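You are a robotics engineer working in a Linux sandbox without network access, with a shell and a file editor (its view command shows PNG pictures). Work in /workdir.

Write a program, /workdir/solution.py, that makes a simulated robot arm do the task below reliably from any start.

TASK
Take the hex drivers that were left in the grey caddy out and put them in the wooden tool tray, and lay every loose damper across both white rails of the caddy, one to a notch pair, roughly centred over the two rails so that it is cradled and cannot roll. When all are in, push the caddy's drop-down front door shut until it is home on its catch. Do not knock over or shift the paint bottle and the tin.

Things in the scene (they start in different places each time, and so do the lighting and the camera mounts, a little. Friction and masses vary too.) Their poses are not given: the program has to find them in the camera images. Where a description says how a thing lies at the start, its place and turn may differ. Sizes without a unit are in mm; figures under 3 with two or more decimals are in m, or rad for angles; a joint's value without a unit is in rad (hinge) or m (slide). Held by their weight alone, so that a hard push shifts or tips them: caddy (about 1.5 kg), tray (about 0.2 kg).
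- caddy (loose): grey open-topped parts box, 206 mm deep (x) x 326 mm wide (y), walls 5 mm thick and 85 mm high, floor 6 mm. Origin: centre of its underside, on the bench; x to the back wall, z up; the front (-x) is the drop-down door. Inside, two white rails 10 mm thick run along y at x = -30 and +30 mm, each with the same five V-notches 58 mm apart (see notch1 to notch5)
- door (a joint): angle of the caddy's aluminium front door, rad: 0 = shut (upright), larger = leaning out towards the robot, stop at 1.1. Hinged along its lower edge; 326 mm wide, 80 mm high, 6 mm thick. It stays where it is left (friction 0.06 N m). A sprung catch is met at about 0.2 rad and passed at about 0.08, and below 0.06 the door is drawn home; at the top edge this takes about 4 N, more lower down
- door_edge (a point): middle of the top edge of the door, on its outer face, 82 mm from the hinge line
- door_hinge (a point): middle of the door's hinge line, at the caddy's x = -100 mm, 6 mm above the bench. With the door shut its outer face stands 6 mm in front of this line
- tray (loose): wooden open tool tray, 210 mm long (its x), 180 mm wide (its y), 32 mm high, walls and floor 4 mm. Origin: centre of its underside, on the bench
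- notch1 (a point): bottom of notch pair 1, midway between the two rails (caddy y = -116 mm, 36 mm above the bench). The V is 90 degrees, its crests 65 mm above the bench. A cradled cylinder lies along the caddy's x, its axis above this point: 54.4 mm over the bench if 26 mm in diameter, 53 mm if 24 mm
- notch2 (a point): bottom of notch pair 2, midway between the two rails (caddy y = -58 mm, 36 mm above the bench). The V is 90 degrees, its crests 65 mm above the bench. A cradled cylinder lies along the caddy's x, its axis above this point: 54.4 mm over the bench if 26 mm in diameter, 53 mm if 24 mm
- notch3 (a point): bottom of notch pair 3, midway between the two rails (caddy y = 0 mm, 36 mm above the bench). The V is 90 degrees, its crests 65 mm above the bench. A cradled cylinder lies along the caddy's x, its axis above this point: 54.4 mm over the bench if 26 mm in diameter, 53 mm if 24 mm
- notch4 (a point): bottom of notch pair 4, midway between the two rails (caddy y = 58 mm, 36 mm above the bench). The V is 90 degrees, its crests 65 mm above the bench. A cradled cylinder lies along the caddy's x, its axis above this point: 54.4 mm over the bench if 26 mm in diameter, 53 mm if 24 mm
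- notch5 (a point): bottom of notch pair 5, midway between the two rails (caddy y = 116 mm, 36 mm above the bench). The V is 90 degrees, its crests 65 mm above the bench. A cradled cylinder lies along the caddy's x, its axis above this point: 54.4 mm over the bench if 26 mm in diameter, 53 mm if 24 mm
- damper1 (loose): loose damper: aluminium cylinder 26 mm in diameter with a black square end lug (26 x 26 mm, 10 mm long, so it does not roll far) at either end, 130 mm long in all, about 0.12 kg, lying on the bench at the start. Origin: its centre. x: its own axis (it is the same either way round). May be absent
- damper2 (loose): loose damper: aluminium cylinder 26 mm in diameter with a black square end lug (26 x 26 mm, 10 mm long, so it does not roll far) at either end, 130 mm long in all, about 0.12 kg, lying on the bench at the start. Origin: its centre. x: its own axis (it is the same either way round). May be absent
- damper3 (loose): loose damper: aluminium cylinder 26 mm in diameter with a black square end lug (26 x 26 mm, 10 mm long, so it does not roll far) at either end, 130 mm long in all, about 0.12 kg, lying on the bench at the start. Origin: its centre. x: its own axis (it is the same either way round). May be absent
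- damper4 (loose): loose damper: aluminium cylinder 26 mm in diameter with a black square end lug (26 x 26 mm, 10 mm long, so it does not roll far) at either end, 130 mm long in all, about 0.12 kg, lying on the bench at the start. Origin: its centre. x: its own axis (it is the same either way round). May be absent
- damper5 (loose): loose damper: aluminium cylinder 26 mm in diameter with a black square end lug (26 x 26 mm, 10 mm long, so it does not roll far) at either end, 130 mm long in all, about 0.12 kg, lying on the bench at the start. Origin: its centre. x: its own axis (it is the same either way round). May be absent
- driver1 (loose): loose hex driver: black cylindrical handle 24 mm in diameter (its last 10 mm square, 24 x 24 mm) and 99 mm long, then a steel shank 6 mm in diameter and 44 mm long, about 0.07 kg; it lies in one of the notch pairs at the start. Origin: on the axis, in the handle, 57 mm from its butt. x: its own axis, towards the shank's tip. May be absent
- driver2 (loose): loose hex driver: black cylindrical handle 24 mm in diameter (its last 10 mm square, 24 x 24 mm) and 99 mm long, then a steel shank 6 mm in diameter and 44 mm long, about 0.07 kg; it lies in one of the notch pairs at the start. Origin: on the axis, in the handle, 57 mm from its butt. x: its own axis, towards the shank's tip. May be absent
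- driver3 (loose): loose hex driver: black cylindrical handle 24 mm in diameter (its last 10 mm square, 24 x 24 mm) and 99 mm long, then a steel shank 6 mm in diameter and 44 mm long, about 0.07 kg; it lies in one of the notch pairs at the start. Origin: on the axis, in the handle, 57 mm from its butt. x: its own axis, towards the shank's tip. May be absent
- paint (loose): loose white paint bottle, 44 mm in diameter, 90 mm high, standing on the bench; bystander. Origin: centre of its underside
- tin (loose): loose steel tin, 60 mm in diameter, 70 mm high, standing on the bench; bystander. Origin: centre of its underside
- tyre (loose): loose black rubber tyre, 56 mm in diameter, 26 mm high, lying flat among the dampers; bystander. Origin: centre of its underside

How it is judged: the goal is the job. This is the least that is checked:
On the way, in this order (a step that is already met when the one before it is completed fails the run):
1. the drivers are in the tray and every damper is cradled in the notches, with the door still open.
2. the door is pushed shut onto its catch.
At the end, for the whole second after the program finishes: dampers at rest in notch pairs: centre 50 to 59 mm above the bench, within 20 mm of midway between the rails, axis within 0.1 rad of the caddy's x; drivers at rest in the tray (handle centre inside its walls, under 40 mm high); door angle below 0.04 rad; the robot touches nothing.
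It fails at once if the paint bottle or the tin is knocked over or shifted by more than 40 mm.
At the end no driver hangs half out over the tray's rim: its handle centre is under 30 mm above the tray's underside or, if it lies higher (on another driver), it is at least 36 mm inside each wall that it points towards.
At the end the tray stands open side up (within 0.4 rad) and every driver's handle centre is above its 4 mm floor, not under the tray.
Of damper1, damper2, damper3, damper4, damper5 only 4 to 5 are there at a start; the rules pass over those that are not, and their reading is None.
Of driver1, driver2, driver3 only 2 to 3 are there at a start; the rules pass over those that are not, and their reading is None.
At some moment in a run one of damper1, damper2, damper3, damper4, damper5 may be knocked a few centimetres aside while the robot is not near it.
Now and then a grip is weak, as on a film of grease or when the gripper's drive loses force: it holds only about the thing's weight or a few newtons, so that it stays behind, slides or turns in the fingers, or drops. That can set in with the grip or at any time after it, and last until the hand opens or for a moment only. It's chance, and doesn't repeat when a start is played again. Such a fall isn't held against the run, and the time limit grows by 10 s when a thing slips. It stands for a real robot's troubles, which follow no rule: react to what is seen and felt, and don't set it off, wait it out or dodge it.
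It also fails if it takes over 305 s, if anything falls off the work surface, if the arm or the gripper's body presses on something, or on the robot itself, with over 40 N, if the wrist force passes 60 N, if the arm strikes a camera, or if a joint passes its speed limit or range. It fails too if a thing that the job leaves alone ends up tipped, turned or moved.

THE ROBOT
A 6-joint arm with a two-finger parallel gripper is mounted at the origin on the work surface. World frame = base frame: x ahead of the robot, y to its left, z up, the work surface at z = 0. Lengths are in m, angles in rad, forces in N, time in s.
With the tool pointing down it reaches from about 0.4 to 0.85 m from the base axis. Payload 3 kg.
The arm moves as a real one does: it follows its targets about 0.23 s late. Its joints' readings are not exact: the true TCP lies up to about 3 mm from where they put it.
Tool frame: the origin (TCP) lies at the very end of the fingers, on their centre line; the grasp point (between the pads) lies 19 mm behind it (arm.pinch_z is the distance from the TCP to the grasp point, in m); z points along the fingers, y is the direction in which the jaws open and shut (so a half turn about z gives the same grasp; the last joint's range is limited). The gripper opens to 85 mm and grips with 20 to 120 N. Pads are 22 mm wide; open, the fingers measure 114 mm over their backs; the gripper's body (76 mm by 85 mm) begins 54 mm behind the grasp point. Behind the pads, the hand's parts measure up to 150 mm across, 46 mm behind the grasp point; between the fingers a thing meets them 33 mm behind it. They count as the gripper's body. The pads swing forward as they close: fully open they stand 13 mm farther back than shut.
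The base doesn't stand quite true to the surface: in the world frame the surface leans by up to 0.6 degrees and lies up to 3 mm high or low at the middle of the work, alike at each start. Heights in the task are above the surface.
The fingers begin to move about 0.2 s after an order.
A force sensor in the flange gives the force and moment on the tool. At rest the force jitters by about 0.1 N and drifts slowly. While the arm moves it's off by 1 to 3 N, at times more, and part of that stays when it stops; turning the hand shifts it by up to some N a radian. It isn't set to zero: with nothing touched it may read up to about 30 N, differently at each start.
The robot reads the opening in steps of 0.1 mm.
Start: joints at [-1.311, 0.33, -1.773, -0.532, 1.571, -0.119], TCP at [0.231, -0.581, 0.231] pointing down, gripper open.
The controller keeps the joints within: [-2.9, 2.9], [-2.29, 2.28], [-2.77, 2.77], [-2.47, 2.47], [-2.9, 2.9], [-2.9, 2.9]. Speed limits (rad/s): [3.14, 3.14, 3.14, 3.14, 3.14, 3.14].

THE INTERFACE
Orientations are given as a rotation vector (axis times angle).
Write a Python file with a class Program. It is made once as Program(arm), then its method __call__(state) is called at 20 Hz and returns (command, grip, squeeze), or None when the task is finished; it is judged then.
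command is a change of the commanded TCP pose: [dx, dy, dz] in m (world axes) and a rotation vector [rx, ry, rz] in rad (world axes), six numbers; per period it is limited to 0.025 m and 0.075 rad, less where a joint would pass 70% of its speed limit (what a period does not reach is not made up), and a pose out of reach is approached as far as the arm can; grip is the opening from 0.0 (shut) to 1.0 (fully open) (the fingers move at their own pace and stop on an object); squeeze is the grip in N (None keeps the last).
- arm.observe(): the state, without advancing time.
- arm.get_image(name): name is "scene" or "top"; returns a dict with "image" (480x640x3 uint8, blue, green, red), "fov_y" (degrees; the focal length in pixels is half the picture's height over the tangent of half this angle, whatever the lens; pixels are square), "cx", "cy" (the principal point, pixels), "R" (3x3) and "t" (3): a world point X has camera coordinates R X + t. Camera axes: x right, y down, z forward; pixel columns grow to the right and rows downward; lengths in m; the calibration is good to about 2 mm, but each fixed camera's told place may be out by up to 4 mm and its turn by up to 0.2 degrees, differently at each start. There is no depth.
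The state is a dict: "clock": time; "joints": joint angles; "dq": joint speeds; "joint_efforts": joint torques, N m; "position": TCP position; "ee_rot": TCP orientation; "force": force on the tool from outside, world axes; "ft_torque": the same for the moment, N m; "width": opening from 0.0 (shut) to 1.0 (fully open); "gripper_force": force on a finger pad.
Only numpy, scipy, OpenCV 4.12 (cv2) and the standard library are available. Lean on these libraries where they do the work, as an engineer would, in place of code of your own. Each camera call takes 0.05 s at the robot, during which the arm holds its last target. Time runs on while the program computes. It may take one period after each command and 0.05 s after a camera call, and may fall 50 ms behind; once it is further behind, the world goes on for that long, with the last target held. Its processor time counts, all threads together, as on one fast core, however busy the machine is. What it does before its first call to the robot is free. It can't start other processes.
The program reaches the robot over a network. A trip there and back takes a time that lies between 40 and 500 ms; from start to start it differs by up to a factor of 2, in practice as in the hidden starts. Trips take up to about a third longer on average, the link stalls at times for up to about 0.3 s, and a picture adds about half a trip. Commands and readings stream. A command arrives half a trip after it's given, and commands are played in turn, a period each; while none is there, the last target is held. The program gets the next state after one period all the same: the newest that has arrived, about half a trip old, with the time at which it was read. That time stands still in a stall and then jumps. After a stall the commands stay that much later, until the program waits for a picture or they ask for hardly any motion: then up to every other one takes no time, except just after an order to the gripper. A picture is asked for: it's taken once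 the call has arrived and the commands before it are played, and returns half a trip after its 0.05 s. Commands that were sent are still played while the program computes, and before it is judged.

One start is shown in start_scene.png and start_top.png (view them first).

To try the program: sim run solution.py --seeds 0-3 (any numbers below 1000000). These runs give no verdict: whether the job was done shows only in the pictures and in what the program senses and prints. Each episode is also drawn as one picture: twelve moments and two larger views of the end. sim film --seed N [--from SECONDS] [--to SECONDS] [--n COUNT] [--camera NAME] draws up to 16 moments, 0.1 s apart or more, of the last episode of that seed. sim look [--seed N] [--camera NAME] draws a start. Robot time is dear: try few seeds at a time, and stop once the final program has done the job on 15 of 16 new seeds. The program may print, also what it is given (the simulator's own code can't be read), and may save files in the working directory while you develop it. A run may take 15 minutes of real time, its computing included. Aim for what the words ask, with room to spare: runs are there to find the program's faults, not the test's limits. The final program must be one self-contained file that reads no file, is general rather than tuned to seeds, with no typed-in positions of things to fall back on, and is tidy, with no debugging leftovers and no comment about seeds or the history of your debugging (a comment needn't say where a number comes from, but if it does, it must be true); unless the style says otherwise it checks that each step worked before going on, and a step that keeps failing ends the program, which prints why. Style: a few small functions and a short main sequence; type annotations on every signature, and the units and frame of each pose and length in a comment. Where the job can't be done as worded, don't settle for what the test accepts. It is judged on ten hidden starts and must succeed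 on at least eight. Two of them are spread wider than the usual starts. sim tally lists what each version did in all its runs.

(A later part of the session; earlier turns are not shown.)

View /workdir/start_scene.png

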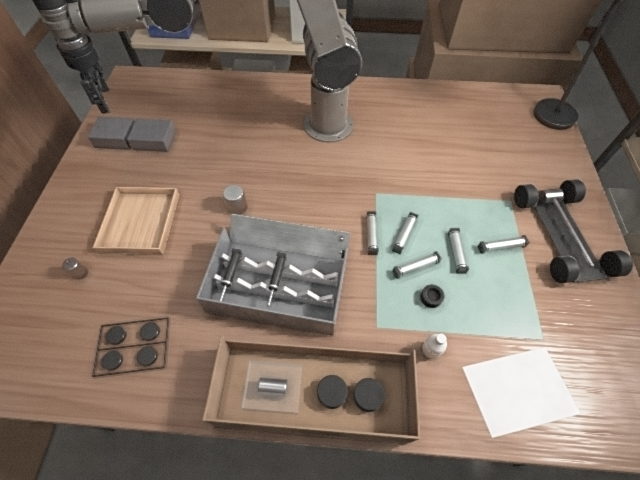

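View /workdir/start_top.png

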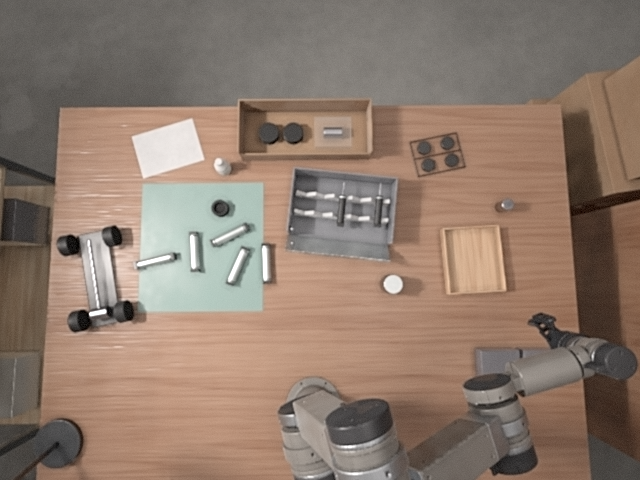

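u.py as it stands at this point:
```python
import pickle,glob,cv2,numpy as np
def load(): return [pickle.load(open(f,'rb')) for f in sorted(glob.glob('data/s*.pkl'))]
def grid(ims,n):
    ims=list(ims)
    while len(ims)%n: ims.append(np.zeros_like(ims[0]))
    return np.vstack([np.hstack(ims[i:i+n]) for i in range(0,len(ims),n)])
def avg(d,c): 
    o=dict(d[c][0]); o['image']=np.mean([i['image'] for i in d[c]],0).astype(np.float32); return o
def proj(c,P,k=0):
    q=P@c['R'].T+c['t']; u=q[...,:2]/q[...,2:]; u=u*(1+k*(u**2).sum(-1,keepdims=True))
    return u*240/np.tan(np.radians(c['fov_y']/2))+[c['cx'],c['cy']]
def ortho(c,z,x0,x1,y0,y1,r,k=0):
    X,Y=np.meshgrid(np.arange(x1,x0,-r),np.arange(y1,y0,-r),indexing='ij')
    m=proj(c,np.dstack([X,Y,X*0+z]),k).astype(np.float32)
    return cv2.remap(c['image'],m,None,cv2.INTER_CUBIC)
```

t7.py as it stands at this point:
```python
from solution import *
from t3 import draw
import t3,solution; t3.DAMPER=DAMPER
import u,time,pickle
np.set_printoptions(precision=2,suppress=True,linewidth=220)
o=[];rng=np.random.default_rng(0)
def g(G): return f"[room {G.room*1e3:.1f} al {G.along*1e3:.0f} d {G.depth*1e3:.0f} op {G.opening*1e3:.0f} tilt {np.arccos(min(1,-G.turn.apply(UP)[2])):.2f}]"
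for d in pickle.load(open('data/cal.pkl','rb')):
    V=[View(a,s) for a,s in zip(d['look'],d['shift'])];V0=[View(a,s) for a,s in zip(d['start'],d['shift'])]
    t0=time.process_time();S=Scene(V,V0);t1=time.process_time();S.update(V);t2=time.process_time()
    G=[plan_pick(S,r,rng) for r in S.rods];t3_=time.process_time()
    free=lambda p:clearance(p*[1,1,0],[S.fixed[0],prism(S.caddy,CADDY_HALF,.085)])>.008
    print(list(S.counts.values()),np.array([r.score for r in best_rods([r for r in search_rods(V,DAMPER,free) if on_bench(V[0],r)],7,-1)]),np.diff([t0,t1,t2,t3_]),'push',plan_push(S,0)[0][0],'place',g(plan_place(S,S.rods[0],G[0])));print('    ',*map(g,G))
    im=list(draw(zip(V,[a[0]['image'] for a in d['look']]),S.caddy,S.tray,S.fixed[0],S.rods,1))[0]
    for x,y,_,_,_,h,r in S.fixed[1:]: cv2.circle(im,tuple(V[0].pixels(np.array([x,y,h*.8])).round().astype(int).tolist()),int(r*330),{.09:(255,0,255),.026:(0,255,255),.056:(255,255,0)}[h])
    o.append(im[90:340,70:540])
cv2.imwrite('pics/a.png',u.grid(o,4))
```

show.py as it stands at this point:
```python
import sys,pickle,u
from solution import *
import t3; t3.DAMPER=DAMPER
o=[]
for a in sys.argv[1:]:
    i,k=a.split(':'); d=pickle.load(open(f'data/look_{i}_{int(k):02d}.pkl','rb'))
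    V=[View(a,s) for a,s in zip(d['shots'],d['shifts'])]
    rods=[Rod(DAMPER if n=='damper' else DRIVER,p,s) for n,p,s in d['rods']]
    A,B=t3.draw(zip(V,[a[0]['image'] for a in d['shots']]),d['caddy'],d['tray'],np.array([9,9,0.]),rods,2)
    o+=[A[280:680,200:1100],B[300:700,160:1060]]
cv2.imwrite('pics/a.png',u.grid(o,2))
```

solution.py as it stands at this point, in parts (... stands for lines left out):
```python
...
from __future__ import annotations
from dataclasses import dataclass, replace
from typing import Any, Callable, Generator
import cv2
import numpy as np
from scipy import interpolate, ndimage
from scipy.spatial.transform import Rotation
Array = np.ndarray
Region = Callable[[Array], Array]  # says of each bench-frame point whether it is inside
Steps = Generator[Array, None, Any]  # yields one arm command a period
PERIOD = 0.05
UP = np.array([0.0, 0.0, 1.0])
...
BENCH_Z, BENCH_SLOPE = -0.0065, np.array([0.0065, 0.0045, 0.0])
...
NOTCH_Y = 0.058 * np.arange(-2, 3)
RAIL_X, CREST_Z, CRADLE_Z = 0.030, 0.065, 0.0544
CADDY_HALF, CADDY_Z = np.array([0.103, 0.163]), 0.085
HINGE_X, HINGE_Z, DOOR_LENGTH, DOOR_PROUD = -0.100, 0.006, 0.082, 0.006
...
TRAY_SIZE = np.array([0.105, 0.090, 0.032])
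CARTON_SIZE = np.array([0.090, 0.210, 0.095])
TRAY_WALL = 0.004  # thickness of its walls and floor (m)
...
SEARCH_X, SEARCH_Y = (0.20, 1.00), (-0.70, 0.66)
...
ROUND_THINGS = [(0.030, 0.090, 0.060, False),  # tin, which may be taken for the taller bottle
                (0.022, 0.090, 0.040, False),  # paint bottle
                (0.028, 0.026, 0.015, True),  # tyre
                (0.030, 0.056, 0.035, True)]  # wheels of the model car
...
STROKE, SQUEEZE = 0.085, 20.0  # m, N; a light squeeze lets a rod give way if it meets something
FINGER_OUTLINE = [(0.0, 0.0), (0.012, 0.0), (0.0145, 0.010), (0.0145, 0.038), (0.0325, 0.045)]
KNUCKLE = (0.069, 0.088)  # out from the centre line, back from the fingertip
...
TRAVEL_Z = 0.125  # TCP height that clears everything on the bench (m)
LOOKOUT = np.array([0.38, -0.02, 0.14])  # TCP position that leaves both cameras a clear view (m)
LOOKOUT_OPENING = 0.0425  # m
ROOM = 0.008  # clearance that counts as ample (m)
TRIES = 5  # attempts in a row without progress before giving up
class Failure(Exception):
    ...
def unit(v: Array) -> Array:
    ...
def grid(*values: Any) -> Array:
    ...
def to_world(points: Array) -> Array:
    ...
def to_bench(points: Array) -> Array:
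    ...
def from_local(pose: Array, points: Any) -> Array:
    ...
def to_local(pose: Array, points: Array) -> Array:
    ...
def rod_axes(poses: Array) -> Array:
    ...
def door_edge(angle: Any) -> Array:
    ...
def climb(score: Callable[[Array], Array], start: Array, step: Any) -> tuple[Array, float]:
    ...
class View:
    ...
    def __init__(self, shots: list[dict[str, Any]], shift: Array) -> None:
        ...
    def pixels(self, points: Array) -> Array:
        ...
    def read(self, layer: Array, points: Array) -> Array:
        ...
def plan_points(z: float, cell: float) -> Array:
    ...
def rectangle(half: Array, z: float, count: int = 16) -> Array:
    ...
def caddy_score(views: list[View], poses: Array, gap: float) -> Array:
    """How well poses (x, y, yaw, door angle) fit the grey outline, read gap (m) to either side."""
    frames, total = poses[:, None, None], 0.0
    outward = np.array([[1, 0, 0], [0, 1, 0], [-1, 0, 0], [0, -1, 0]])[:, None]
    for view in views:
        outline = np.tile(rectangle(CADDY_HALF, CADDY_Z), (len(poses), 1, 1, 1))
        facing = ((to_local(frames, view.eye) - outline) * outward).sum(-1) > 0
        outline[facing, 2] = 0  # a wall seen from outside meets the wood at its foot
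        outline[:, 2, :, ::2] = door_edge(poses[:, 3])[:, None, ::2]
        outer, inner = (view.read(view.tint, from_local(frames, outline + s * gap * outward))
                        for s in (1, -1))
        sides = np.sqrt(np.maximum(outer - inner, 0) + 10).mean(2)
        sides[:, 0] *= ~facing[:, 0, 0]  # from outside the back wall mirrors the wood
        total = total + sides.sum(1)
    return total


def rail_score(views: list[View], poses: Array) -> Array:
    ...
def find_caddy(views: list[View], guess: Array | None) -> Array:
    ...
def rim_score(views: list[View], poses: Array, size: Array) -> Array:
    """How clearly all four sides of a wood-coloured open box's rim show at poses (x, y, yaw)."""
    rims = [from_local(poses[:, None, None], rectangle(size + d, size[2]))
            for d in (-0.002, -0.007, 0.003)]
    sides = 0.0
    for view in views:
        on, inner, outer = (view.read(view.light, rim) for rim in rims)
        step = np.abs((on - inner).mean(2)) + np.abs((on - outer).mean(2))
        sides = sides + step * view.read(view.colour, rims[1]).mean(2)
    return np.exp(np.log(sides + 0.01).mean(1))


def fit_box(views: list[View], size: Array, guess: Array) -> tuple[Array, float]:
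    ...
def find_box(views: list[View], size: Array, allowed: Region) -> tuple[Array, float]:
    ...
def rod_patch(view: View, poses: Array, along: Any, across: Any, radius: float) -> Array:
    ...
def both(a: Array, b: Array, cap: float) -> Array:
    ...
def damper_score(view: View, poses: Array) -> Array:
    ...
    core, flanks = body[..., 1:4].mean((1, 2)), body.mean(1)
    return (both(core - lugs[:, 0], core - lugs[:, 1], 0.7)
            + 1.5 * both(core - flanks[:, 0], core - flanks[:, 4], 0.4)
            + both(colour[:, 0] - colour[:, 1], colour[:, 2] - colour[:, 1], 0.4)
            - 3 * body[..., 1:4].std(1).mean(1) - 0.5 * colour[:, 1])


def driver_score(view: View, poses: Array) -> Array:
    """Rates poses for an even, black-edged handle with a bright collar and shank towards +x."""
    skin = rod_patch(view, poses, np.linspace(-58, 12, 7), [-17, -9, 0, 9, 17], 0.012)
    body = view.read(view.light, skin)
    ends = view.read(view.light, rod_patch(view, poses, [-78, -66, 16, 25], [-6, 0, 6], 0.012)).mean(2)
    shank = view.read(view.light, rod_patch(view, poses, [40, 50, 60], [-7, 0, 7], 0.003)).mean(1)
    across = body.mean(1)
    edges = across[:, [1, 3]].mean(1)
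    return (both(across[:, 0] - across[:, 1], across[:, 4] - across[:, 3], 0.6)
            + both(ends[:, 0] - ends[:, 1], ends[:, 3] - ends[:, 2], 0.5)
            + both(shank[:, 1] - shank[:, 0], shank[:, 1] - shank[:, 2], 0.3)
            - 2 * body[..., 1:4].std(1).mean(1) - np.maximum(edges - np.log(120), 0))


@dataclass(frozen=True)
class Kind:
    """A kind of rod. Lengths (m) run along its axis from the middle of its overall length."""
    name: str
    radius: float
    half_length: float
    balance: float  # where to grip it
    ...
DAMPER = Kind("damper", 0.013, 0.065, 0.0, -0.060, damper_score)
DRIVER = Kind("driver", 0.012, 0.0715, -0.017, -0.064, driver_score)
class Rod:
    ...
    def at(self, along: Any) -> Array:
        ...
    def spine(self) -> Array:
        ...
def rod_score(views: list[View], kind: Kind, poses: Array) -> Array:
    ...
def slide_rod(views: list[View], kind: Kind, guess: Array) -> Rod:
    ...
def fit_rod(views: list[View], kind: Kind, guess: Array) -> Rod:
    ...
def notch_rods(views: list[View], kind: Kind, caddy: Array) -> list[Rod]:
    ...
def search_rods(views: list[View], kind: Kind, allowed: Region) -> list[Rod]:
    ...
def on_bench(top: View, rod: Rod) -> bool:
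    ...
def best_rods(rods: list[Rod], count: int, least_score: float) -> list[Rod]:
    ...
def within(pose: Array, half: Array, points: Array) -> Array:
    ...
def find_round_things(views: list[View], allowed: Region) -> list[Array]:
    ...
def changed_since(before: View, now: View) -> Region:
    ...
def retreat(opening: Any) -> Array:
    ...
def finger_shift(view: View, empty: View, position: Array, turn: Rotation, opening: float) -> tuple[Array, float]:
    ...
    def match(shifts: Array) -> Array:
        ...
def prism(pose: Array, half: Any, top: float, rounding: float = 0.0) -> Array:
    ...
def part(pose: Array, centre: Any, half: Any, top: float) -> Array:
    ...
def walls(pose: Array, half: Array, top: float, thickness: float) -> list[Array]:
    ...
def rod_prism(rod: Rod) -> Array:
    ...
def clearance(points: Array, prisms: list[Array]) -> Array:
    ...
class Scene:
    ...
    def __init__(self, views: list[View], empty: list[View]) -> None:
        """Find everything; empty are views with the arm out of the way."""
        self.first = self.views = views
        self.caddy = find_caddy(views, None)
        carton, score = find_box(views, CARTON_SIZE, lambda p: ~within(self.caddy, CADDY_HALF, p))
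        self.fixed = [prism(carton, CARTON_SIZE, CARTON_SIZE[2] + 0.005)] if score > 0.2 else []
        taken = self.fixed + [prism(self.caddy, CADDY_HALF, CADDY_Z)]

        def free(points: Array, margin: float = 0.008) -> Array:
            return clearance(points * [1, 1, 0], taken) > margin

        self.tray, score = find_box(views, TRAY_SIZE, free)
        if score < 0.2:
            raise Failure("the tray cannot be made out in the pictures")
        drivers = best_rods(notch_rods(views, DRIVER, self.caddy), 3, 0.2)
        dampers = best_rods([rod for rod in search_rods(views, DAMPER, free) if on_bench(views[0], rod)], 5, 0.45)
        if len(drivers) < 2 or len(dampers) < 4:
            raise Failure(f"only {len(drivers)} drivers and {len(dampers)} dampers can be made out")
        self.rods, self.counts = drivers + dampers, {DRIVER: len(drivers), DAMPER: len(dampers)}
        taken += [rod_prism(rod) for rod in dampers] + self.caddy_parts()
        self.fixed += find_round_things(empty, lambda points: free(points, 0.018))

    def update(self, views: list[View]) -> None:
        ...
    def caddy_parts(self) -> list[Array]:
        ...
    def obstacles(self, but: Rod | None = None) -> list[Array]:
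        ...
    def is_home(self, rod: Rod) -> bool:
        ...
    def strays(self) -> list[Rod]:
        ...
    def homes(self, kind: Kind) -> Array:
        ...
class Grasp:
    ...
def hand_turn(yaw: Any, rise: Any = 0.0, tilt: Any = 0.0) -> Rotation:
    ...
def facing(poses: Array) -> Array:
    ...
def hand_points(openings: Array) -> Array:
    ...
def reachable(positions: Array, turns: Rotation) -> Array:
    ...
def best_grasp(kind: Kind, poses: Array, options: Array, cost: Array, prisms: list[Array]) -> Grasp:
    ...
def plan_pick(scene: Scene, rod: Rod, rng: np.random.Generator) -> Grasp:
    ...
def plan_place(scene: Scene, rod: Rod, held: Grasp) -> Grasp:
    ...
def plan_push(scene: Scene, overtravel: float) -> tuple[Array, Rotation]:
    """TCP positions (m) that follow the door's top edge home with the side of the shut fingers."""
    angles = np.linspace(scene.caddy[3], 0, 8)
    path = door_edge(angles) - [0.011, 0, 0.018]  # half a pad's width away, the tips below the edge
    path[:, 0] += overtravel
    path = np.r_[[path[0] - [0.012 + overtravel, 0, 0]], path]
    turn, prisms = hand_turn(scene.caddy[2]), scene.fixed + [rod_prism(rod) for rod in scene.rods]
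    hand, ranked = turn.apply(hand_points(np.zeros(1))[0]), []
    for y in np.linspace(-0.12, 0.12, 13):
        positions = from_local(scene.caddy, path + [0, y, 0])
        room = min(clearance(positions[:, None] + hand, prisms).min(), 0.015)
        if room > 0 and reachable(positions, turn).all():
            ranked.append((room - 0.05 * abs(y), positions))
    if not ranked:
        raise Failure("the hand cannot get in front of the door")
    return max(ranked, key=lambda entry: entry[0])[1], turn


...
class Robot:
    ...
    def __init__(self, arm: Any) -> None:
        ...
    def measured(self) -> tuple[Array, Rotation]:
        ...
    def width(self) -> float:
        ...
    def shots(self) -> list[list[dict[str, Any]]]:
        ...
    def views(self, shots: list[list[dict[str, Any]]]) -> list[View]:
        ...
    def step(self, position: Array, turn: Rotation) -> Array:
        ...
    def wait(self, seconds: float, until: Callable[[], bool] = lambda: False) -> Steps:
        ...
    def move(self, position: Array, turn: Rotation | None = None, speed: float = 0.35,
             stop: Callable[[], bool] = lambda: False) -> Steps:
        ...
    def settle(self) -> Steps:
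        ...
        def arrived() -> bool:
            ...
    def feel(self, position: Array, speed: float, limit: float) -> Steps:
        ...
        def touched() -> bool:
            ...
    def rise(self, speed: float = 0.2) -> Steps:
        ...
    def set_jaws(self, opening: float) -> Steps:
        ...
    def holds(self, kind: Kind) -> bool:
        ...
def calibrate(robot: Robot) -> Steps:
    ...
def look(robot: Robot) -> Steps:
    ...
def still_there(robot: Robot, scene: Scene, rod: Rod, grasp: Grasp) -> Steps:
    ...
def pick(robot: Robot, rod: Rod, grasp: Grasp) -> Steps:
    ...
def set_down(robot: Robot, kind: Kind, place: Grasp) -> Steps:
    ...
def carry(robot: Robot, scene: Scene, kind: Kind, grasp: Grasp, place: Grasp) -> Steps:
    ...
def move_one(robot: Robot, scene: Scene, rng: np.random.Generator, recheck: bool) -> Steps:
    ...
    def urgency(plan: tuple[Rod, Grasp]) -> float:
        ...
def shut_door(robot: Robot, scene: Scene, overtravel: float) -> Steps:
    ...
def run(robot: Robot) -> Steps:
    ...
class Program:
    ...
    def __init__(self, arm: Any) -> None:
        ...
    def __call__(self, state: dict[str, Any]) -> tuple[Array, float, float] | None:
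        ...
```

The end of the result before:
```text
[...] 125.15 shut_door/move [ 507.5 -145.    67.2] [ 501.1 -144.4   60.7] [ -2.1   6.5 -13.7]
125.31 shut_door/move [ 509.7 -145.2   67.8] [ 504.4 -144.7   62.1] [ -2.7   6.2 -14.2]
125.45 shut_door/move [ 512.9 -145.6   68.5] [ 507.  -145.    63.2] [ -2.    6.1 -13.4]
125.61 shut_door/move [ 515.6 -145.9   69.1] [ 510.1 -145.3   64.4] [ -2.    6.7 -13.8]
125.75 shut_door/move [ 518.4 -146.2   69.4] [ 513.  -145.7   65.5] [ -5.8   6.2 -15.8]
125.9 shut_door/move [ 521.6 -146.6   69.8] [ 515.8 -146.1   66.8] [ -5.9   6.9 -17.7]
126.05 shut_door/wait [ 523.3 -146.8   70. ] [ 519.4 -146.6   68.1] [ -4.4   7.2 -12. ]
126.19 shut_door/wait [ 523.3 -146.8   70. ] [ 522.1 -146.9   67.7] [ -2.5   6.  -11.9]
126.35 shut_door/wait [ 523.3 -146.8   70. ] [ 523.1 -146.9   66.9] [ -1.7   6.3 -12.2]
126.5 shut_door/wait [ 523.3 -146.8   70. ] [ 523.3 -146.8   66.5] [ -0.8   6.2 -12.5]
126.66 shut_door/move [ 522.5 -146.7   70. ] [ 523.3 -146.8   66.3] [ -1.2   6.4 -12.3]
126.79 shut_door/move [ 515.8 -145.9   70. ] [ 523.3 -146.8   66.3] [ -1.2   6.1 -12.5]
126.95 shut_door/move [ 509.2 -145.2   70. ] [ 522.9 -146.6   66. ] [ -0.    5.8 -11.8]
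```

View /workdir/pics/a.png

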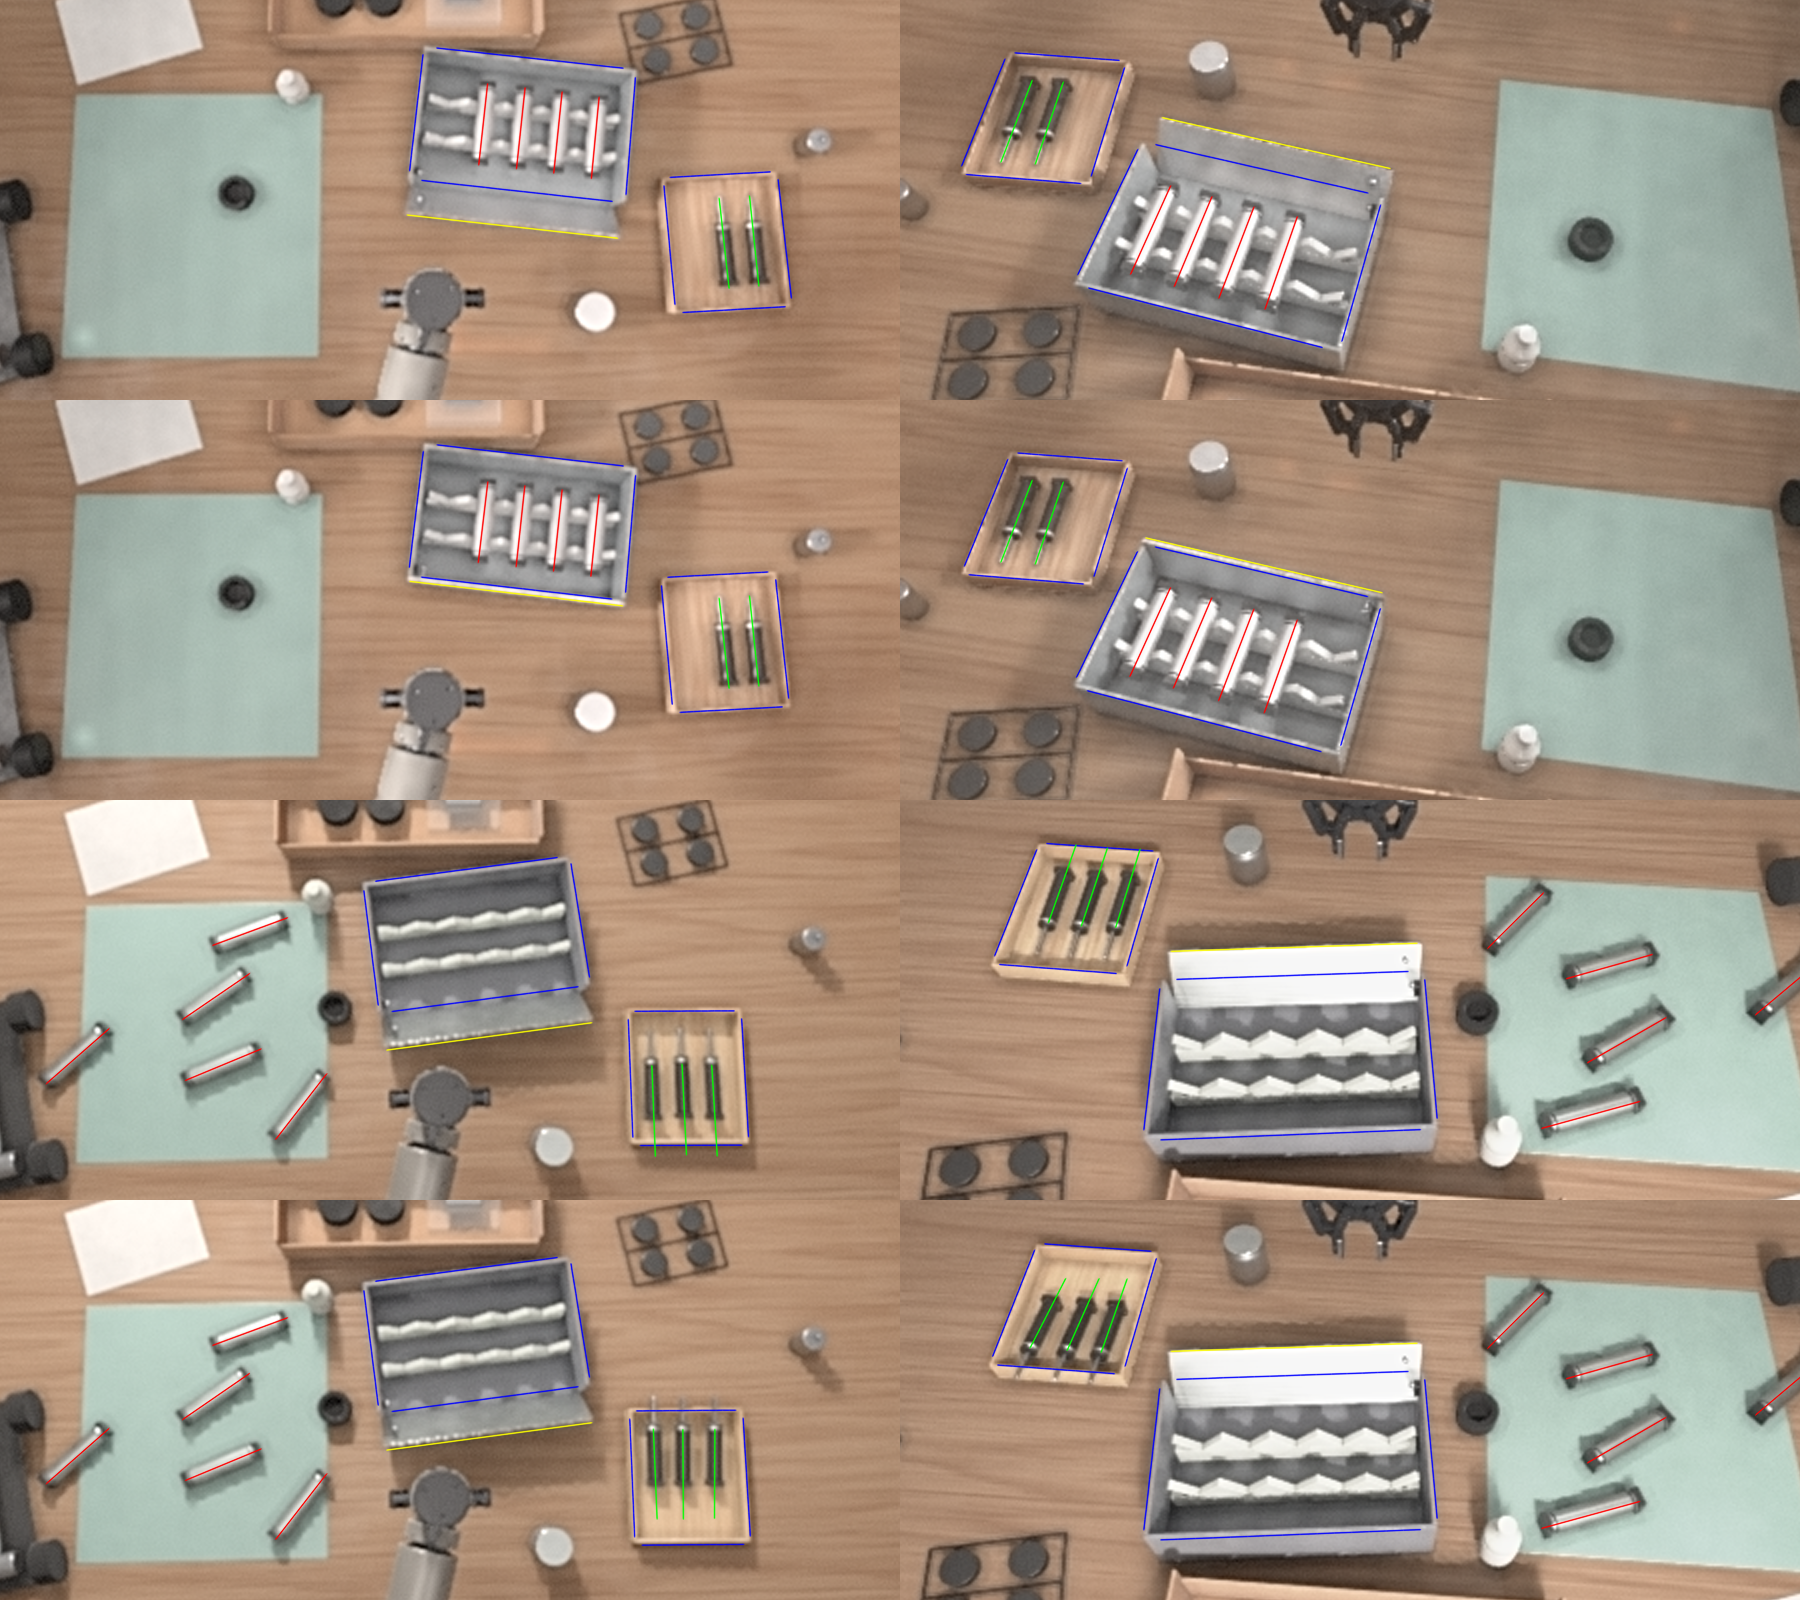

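```bash
cd /workdir; cat > t8.py <<'E'
from solution import *
import u,pickle
np.set_printoptions(precision=2,suppress=True,linewidth=220)
o=[]
def patch(v,shots,pts):
    im=np.mean([s['image'] for s in shots],0); return np.stack([v.read(im[...,k],pts) for k in range(3)],-1)
for d in pickle.load(open('data/cal.pkl','rb'))[:12]:
    V=[View(a,s) for a,s in zip(d['look'],d['shift'])];S=Scene(V,V)
    g=grid(np.arange(.125,-.125,-.001),np.arange(.11,-.11,-.001),[.032]).reshape(250,220,3)
    for v,sh in zip(V,d['look']):
        im=patch(v,sh,from_local(S.tray,g)); im=((im-im.mean((0,1)))*2+140).clip(0,255)
        for r,c in ((22,22),(22,198),(228,22),(228,198),(125,22),(125,198),(22,110),(228,110)): im[r-1:r+1,c-1:c+1]=(0,0,255)
        o.append(im)
A=u.grid(o,8);o=[]
for i,k in ((27918,9),(27919,6)):
    d=pickle.load(open(f'data/look_{i}_{k:02d}.pkl','rb'));V=[View(a,s) for a,s in zip(d['shots'],d['shifts'])]
    for n,p,s in d['rods']:
        if n=='driver':
            for v,sh in zip(V,d['shots']): o.append(patch(v,sh,rod_patch(v,p[None],np.arange(-130,110,.5),np.arange(-44,44,.5),0)[0]))
cv2.imwrite('pics/a.png',np.vstack([A,np.hstack(o)[:,:1760]]).astype('uint8'))
E
python3 t8.py
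```

View /workdir/pics/a.png

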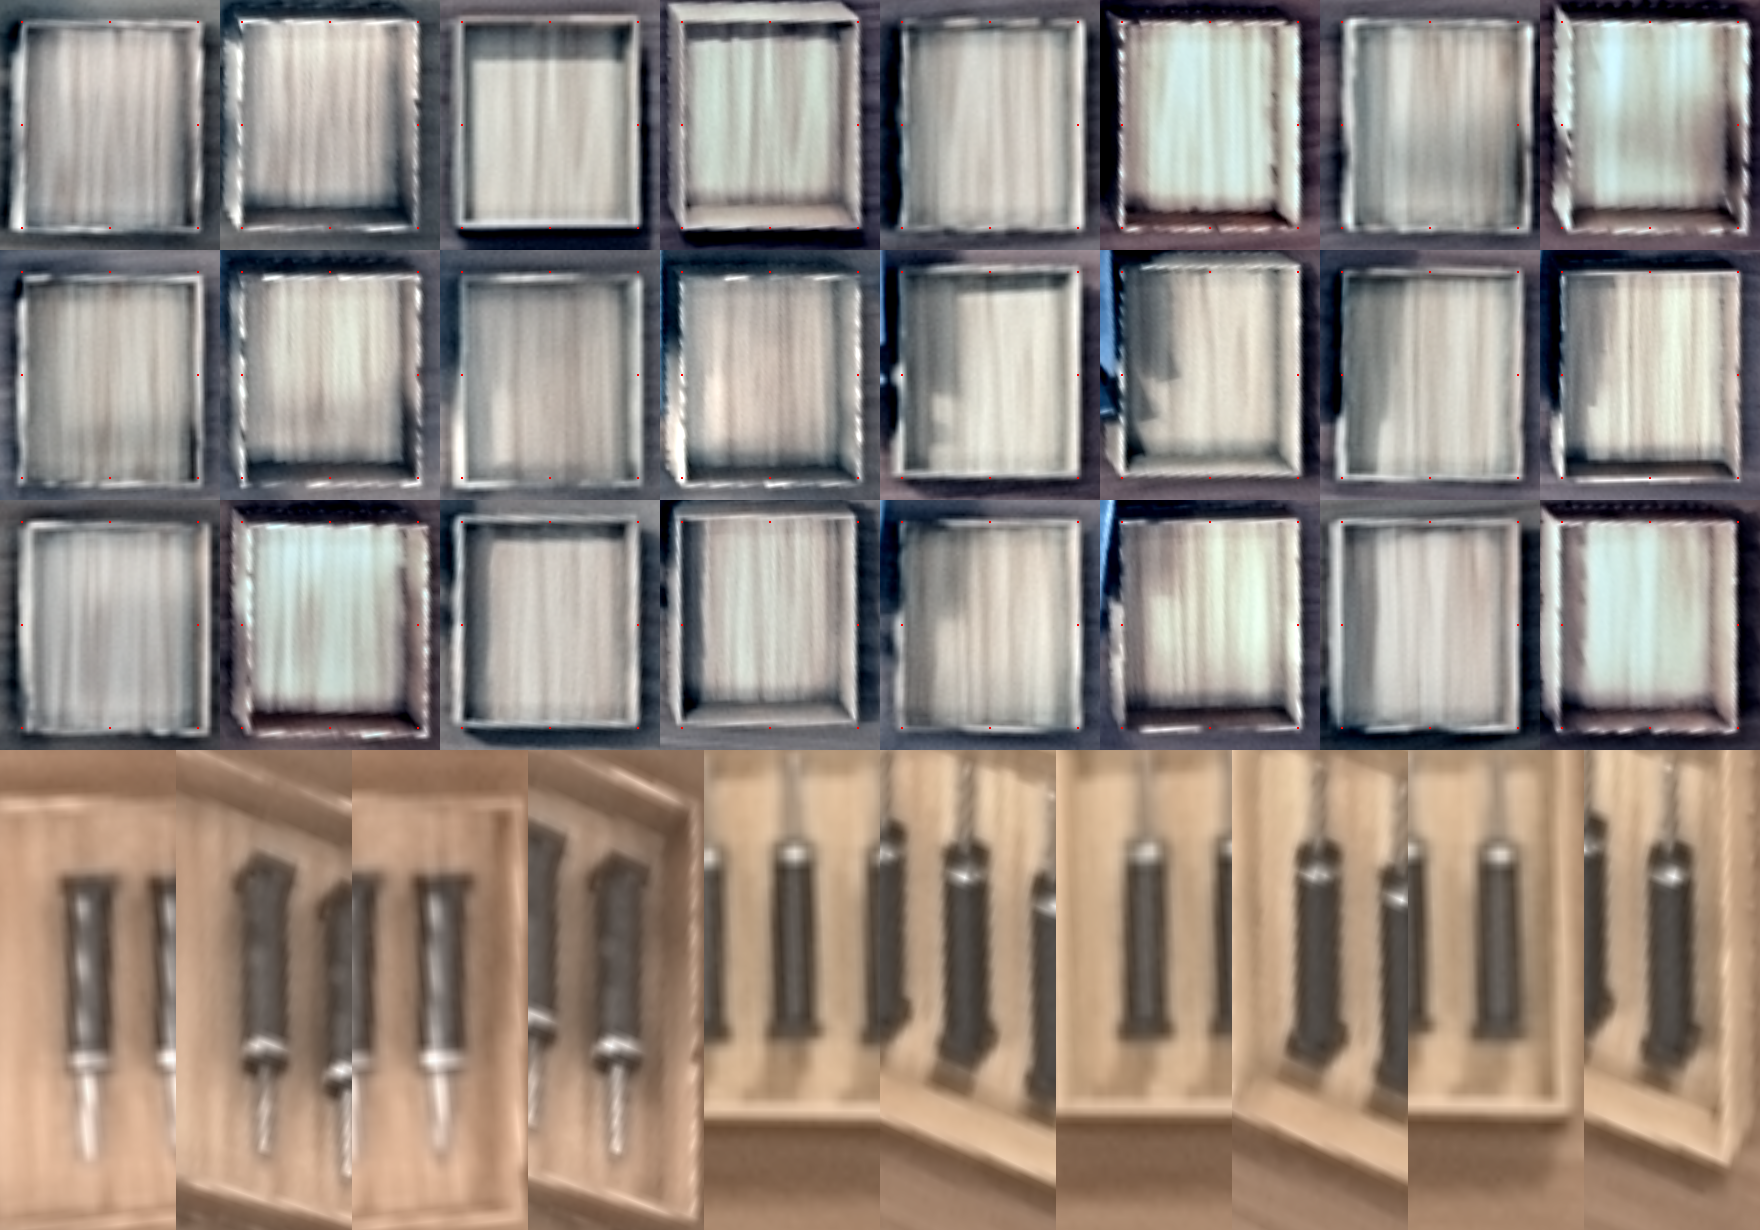

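```bash
cd /workdir; cat > ed.py <<'E'
s=open('solution.py').read()
def rep(a,b):
    global s
    assert s.count(a)==1,(s.count(a),a)
    s=s.replace(a,b)
def between(a,b,new):
    global s
    i=s.index(a);j=s.index(b,i);s=s[:i]+new+s[j:]
def save(): open('solution.py','w').write(s); open('dev.py','w').write(s+open('hooks.py').read())
E
python3 - <<'E'
from ed import *
rep('''        step = np.abs((on - inner).mean(2)) + np.abs((on - outer).mean(2))
        sides = sides + step * view.read(view.colour, rims[1]).mean(2)
    return np.exp(np.log(sides + 0.01).mean(1))''','''        ridge = both((on - inner).mean(2), (on - outer).mean(2), 0.3)
        sides = sides + ridge * view.read(view.colour, rims[1]).mean(2)
    return np.exp(np.log(sides.clip(0) + 0.03).mean(1))''')
rep("(-0.002, -0.007, 0.003)","(-0.002, -0.008, 0.004)")
rep("a wood-coloured open box's rim show","a wood-coloured open box's bright rim show")
between("def driver_score","@dataclass(frozen",'''def driver_score(view: View, poses: Array) -> Array:
    """Rates poses for an even, black-edged handle with a bright collar and a thin shank towards +x."""
    skin = rod_patch(view, poses, np.linspace(-58, 12, 7), [-17, -9, 0, 9, 17], 0.012)
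    body = view.read(view.light, skin)
    ends = view.read(view.light, rod_patch(view, poses, [-78, -66, 16, 25], [-6, 0, 6], 0.012)).mean(2)
    shank = rod_patch(view, poses, [42, 52, 62], [-7, 0, 7], 0.003)
    ridge, grey = (np.diff(view.read(layer, shank).mean(1)) * [1, -1] for layer in (view.light, -view.tint / 60))
    across = body.mean(1)
    return (both(across[:, 0] - across[:, 1], across[:, 4] - across[:, 3], 0.6)
            + both(ends[:, 0] - ends[:, 1], ends[:, 3] - ends[:, 2], 0.4)
            + np.maximum(both(*ridge.T, 0.3), both(*-ridge.T, 0.3)) + both(*grey.T, 0.3)
            - 2 * body[..., 1:4].std(1).mean(1) - np.maximum(across[:, [1, 3]].mean(1) - np.log(120), 0))


''')
rep('''        facing = ((to_local(frames, view.eye) - outline) * outward).sum(-1) > 0
        outline[facing, 2] = 0  # a wall seen from outside meets the wood at its foot
        outline[:, 2, :, ::2] = door_edge(poses[:, 3])[:, None, ::2]
''','''        eye = to_local(frames, view.eye)
        facing = ((eye - outline) * outward).sum(-1) > 0
        outline[facing, 2] = 0  # a wall seen from outside meets the wood at its foot
        overhang = np.arctan2(HINGE_X - DOOR_PROUD - eye[:, 0, 0, 0], eye[:, 0, 0, 2])
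        outline[:, 2, :, ::2] = door_edge(np.maximum(poses[:, 3], overhang))[:, None, ::2]
''')
rep("        outline[facing, 2] = 0  # a wall seen from outside meets the wood at its foot\n","        outline[facing, 2] = 0  # seen from outside, a wall or the door meets the wood at its foot\n")
rep('''    path = door_edge(angles) - [0.011, 0, 0.018]  # half a pad's width away, the tips below the edge
    path[:, 0] += overtravel
''','''    path = door_edge(angles) + [overtravel - 0.011, 0, 0]  # half a pad's width away
    path[:, 2] -= np.linspace(0.028, 0.012, 8)  # rising faster than the edge, so that friction helps
''')
save()
E
cat > t9.py <<'E'
from solution import *
import pickle
np.set_printoptions(precision=2,suppress=True,linewidth=220)
for i,k in ((27918,9),(27918,10),(27919,6),(27919,8),(27919,10)):
    d=pickle.load(open(f'data/look_{i}_{k:02d}.pkl','rb'));V=[View(a,s) for a,s in zip(d['shots'],d['shifts'])]
    print(find_caddy(V,d['caddy'])*1e3,fit_box(V,TRAY_SIZE,d['tray'])[0]*1e3)
    for n,p,s in d['rods']:
        if n=='driver':
            q=np.r_[Rod(DRIVER,p).at(-.05),p[3]+np.pi,-p[4]]
            print('   ',*[f"{r.pose[3]:.2f} z{r.pose[2]*1e3:.0f} p{r.pose[4]:.2f} {r.score:.2f} |" for r in (fit_rod(V,DRIVER,p),fit_rod(V,DRIVER,slide_rod(V[:1],DRIVER,q).pose))])
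for d in pickle.load(open('data/cal.pkl','rb')):
    V=[View(a,s) for a,s in zip(d['look'],d['shift'])]
    c=find_caddy(V,None);k,ks=find_box(V,CARTON_SIZE,lambda p:~within(c,CADDY_HALF,p));t,ts=find_box(V,TRAY_SIZE,lambda p:~within(c,CADDY_HALF,p)&~within(k,CARTON_SIZE,p))
    R=notch_rods(V,DRIVER,c)
    print(k*1e3,round(ks,2),t,round(ts,2),np.array([r.score for r in R]),np.array([r.pose[3] for r in R if r.score>.3]),rail_score(V,c[None]))
E
python3 t9.py; sed -i 's/score > 0.2 else/score > 0.06 else/; s/if score < 0.2:/if score < 0.06:/' solution.py; python3 t8.py
```

View /workdir/pics/a.png

```text
[ 640.5  -160.5  -116.25  664.57] [ 463.88 -475.12   49.2 ]
    6.33 z12 p0.00 1.00 | 9.47 z12 p0.00 0.52 |
    0.04 z12 p0.00 0.97 | 3.19 z12 p0.00 0.47 |
[ 645.75 -160.5  -120.     72.83] [ 463.88 -475.12   49.2 ]
    6.34 z12 p0.00 1.00 | 9.48 z12 p0.00 0.51 |
    0.04 z12 p0.00 0.96 | 3.19 z12 p0.00 0.48 |
[631.75 -81.   112.5  722.39] [ 410.75 -409.12  -18.3 ]
    3.13 z12 p0.00 0.70 | 6.27 z12 p0.00 1.14 |
    3.14 z12 p0.00 0.68 | 6.28 z12 p0.00 1.12 |
    3.13 z12 p0.00 0.62 | 6.27 z12 p0.00 1.10 |
[631.75 -81.   112.5  722.39] [ 411.13 -412.87   -8.3 ]
    3.14 z12 p0.00 0.66 | 6.28 z12 p0.00 1.12 |
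    3.12 z18 p-0.16 0.64 | 6.27 z28 p0.14 1.00 |
    3.15 z21 p-0.19 0.64 | 6.27 z29 p0.12 1.06 |
[631.75 -81.   112.5  722.39] [ 411.5  -411.75  -13.3 ]
    3.13 z18 p-0.17 0.64 | 6.25 z27 p0.13 0.97 |
    3.17 z25 p-0.15 0.62 | 6.29 z29 p0.13 1.01 |
    3.15 z20 p-0.19 0.64 | 6.26 z28 p0.13 1.03 |
[864.13  18.25  -3.3 ] 0.12 [ 0.46 -0.48  0.05] 0.23 [-0.44 -0.43  0.63  0.53 -0.24] [-0.13 -0.13] [0.2]
[864.63  20.13   4.2 ] 0.27 [ 0.4  -0.41 -0.01] 0.08 [ 0.57 -0.26  0.55  0.57 -0.3 ] [0.12 0.12 0.11] [0.32]
[863.88  19.38   4.2 ] 0.18 [ 0.56 -0.44 -1.65] 0.04 [ 0.67 -0.49  0.66  0.6  -0.29] [-0.1 -0.1 -0.1] [0.23]
[864.5  20.5   4.2] 0.14 [ 0.38 -0.42 -0.06] 0.16 [ 0.59 -0.53 -0.4   0.53 -0.37] [0.02 0.01] [0.23]
[863.75  -1.37  -0.8 ] 0.09 [ 0.41 -0.32 -0.07] 0.24 [-0.49 -0.36  0.66  0.5  -0.29] [-0.1  -0.11] [0.19]
[ 669.13 -353.75 -735.8 ] 0.05 [ 0.85 -0.1  -0.01] 0.07 [-0.4  -0.19  0.61  0.63 -0.05] [-0.02 -0.02] [0.23]
[863.75   5.63  -0.8 ] 0.09 [ 0.49 -0.43 -0.09] 0.23 [ 0.64 -0.19  0.46  0.59 -0.3 ] [-0.05 -0.03 -0.05] [0.27]
[848.    21.25  86.7 ] 0.05 [ 0.56 -0.34  0.06] 0.21 [-0.5  -0.33  0.63  0.6  -0.07] [-0.07 -0.07] [0.25]
[865.    17.13  -8.3 ] 0.12 [ 0.48 -0.47 -0.03] 0.17 [ 0.56 -0.37  0.65  0.61 -0.33] [0.07 0.07 0.06] [0.2]
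[ 622.5  -374.25 1376.7 ] 0.05 [0.89 0.14 1.58] 0.08 [ 0.51 -0.28 -0.22  0.5  -0.26] [0.07 0.07] [0.29]
[836.    19.88  -5.8 ] 0.09 [ 0.49 -0.38  0.06] 0.2 [ 0.64 -0.51  0.63  0.63 -0.27] [-0.08 -0.08 -0.09] [0.24]
[833.5   20.88  -5.8 ] 0.08 [ 0.38 -0.46 -0.07] 0.21 [-0.49 -0.41  0.64  0.6  -0.04] [-0.11 -0.11] [0.28]
[864.63  19.    -0.8 ] 0.2 [ 0.4  -0.46 -1.65] 0.08 [ 0.6  -0.14 -0.11  0.76 -0.1 ] [-0.08 -0.07] [0.37]
[ 702.   -367.25 -658.3 ] 0.05 [ 0.89  0.14 -1.57] 0.08 [ 0.74 -0.42  0.62  0.74 -0.14] [-0.05 -0.06 -0.05] [0.19]
[  567.63  -501.12 -1515.8 ] 0.05 [ 0.88 -0.1   0.  ] 0.1 [ 0.63 -0.25 -0.35  0.59 -0.09] [0.09 0.09] [0.29]
[864.25  19.75  -0.8 ] 0.22 [ 0.47 -0.4  -0.03] 0.15 [ 0.65 -0.4   0.69  0.72 -0.15] [-0.11 -0.11 -0.12] [0.24]
Traceback (most recent call last):
  File "/workdir/t8.py", line 8, in <module>
    V=[View(a,s) for a,s in zip(d['look'],d['shift'])];S=Scene(V,V)
                                                         ~~~~~^^^^^
  File "/workdir/solution.py", line 519, in __init__
    raise Failure("the tray cannot be made out in the pictures")
solution.Failure: the tray cannot be made out in the pictures
```

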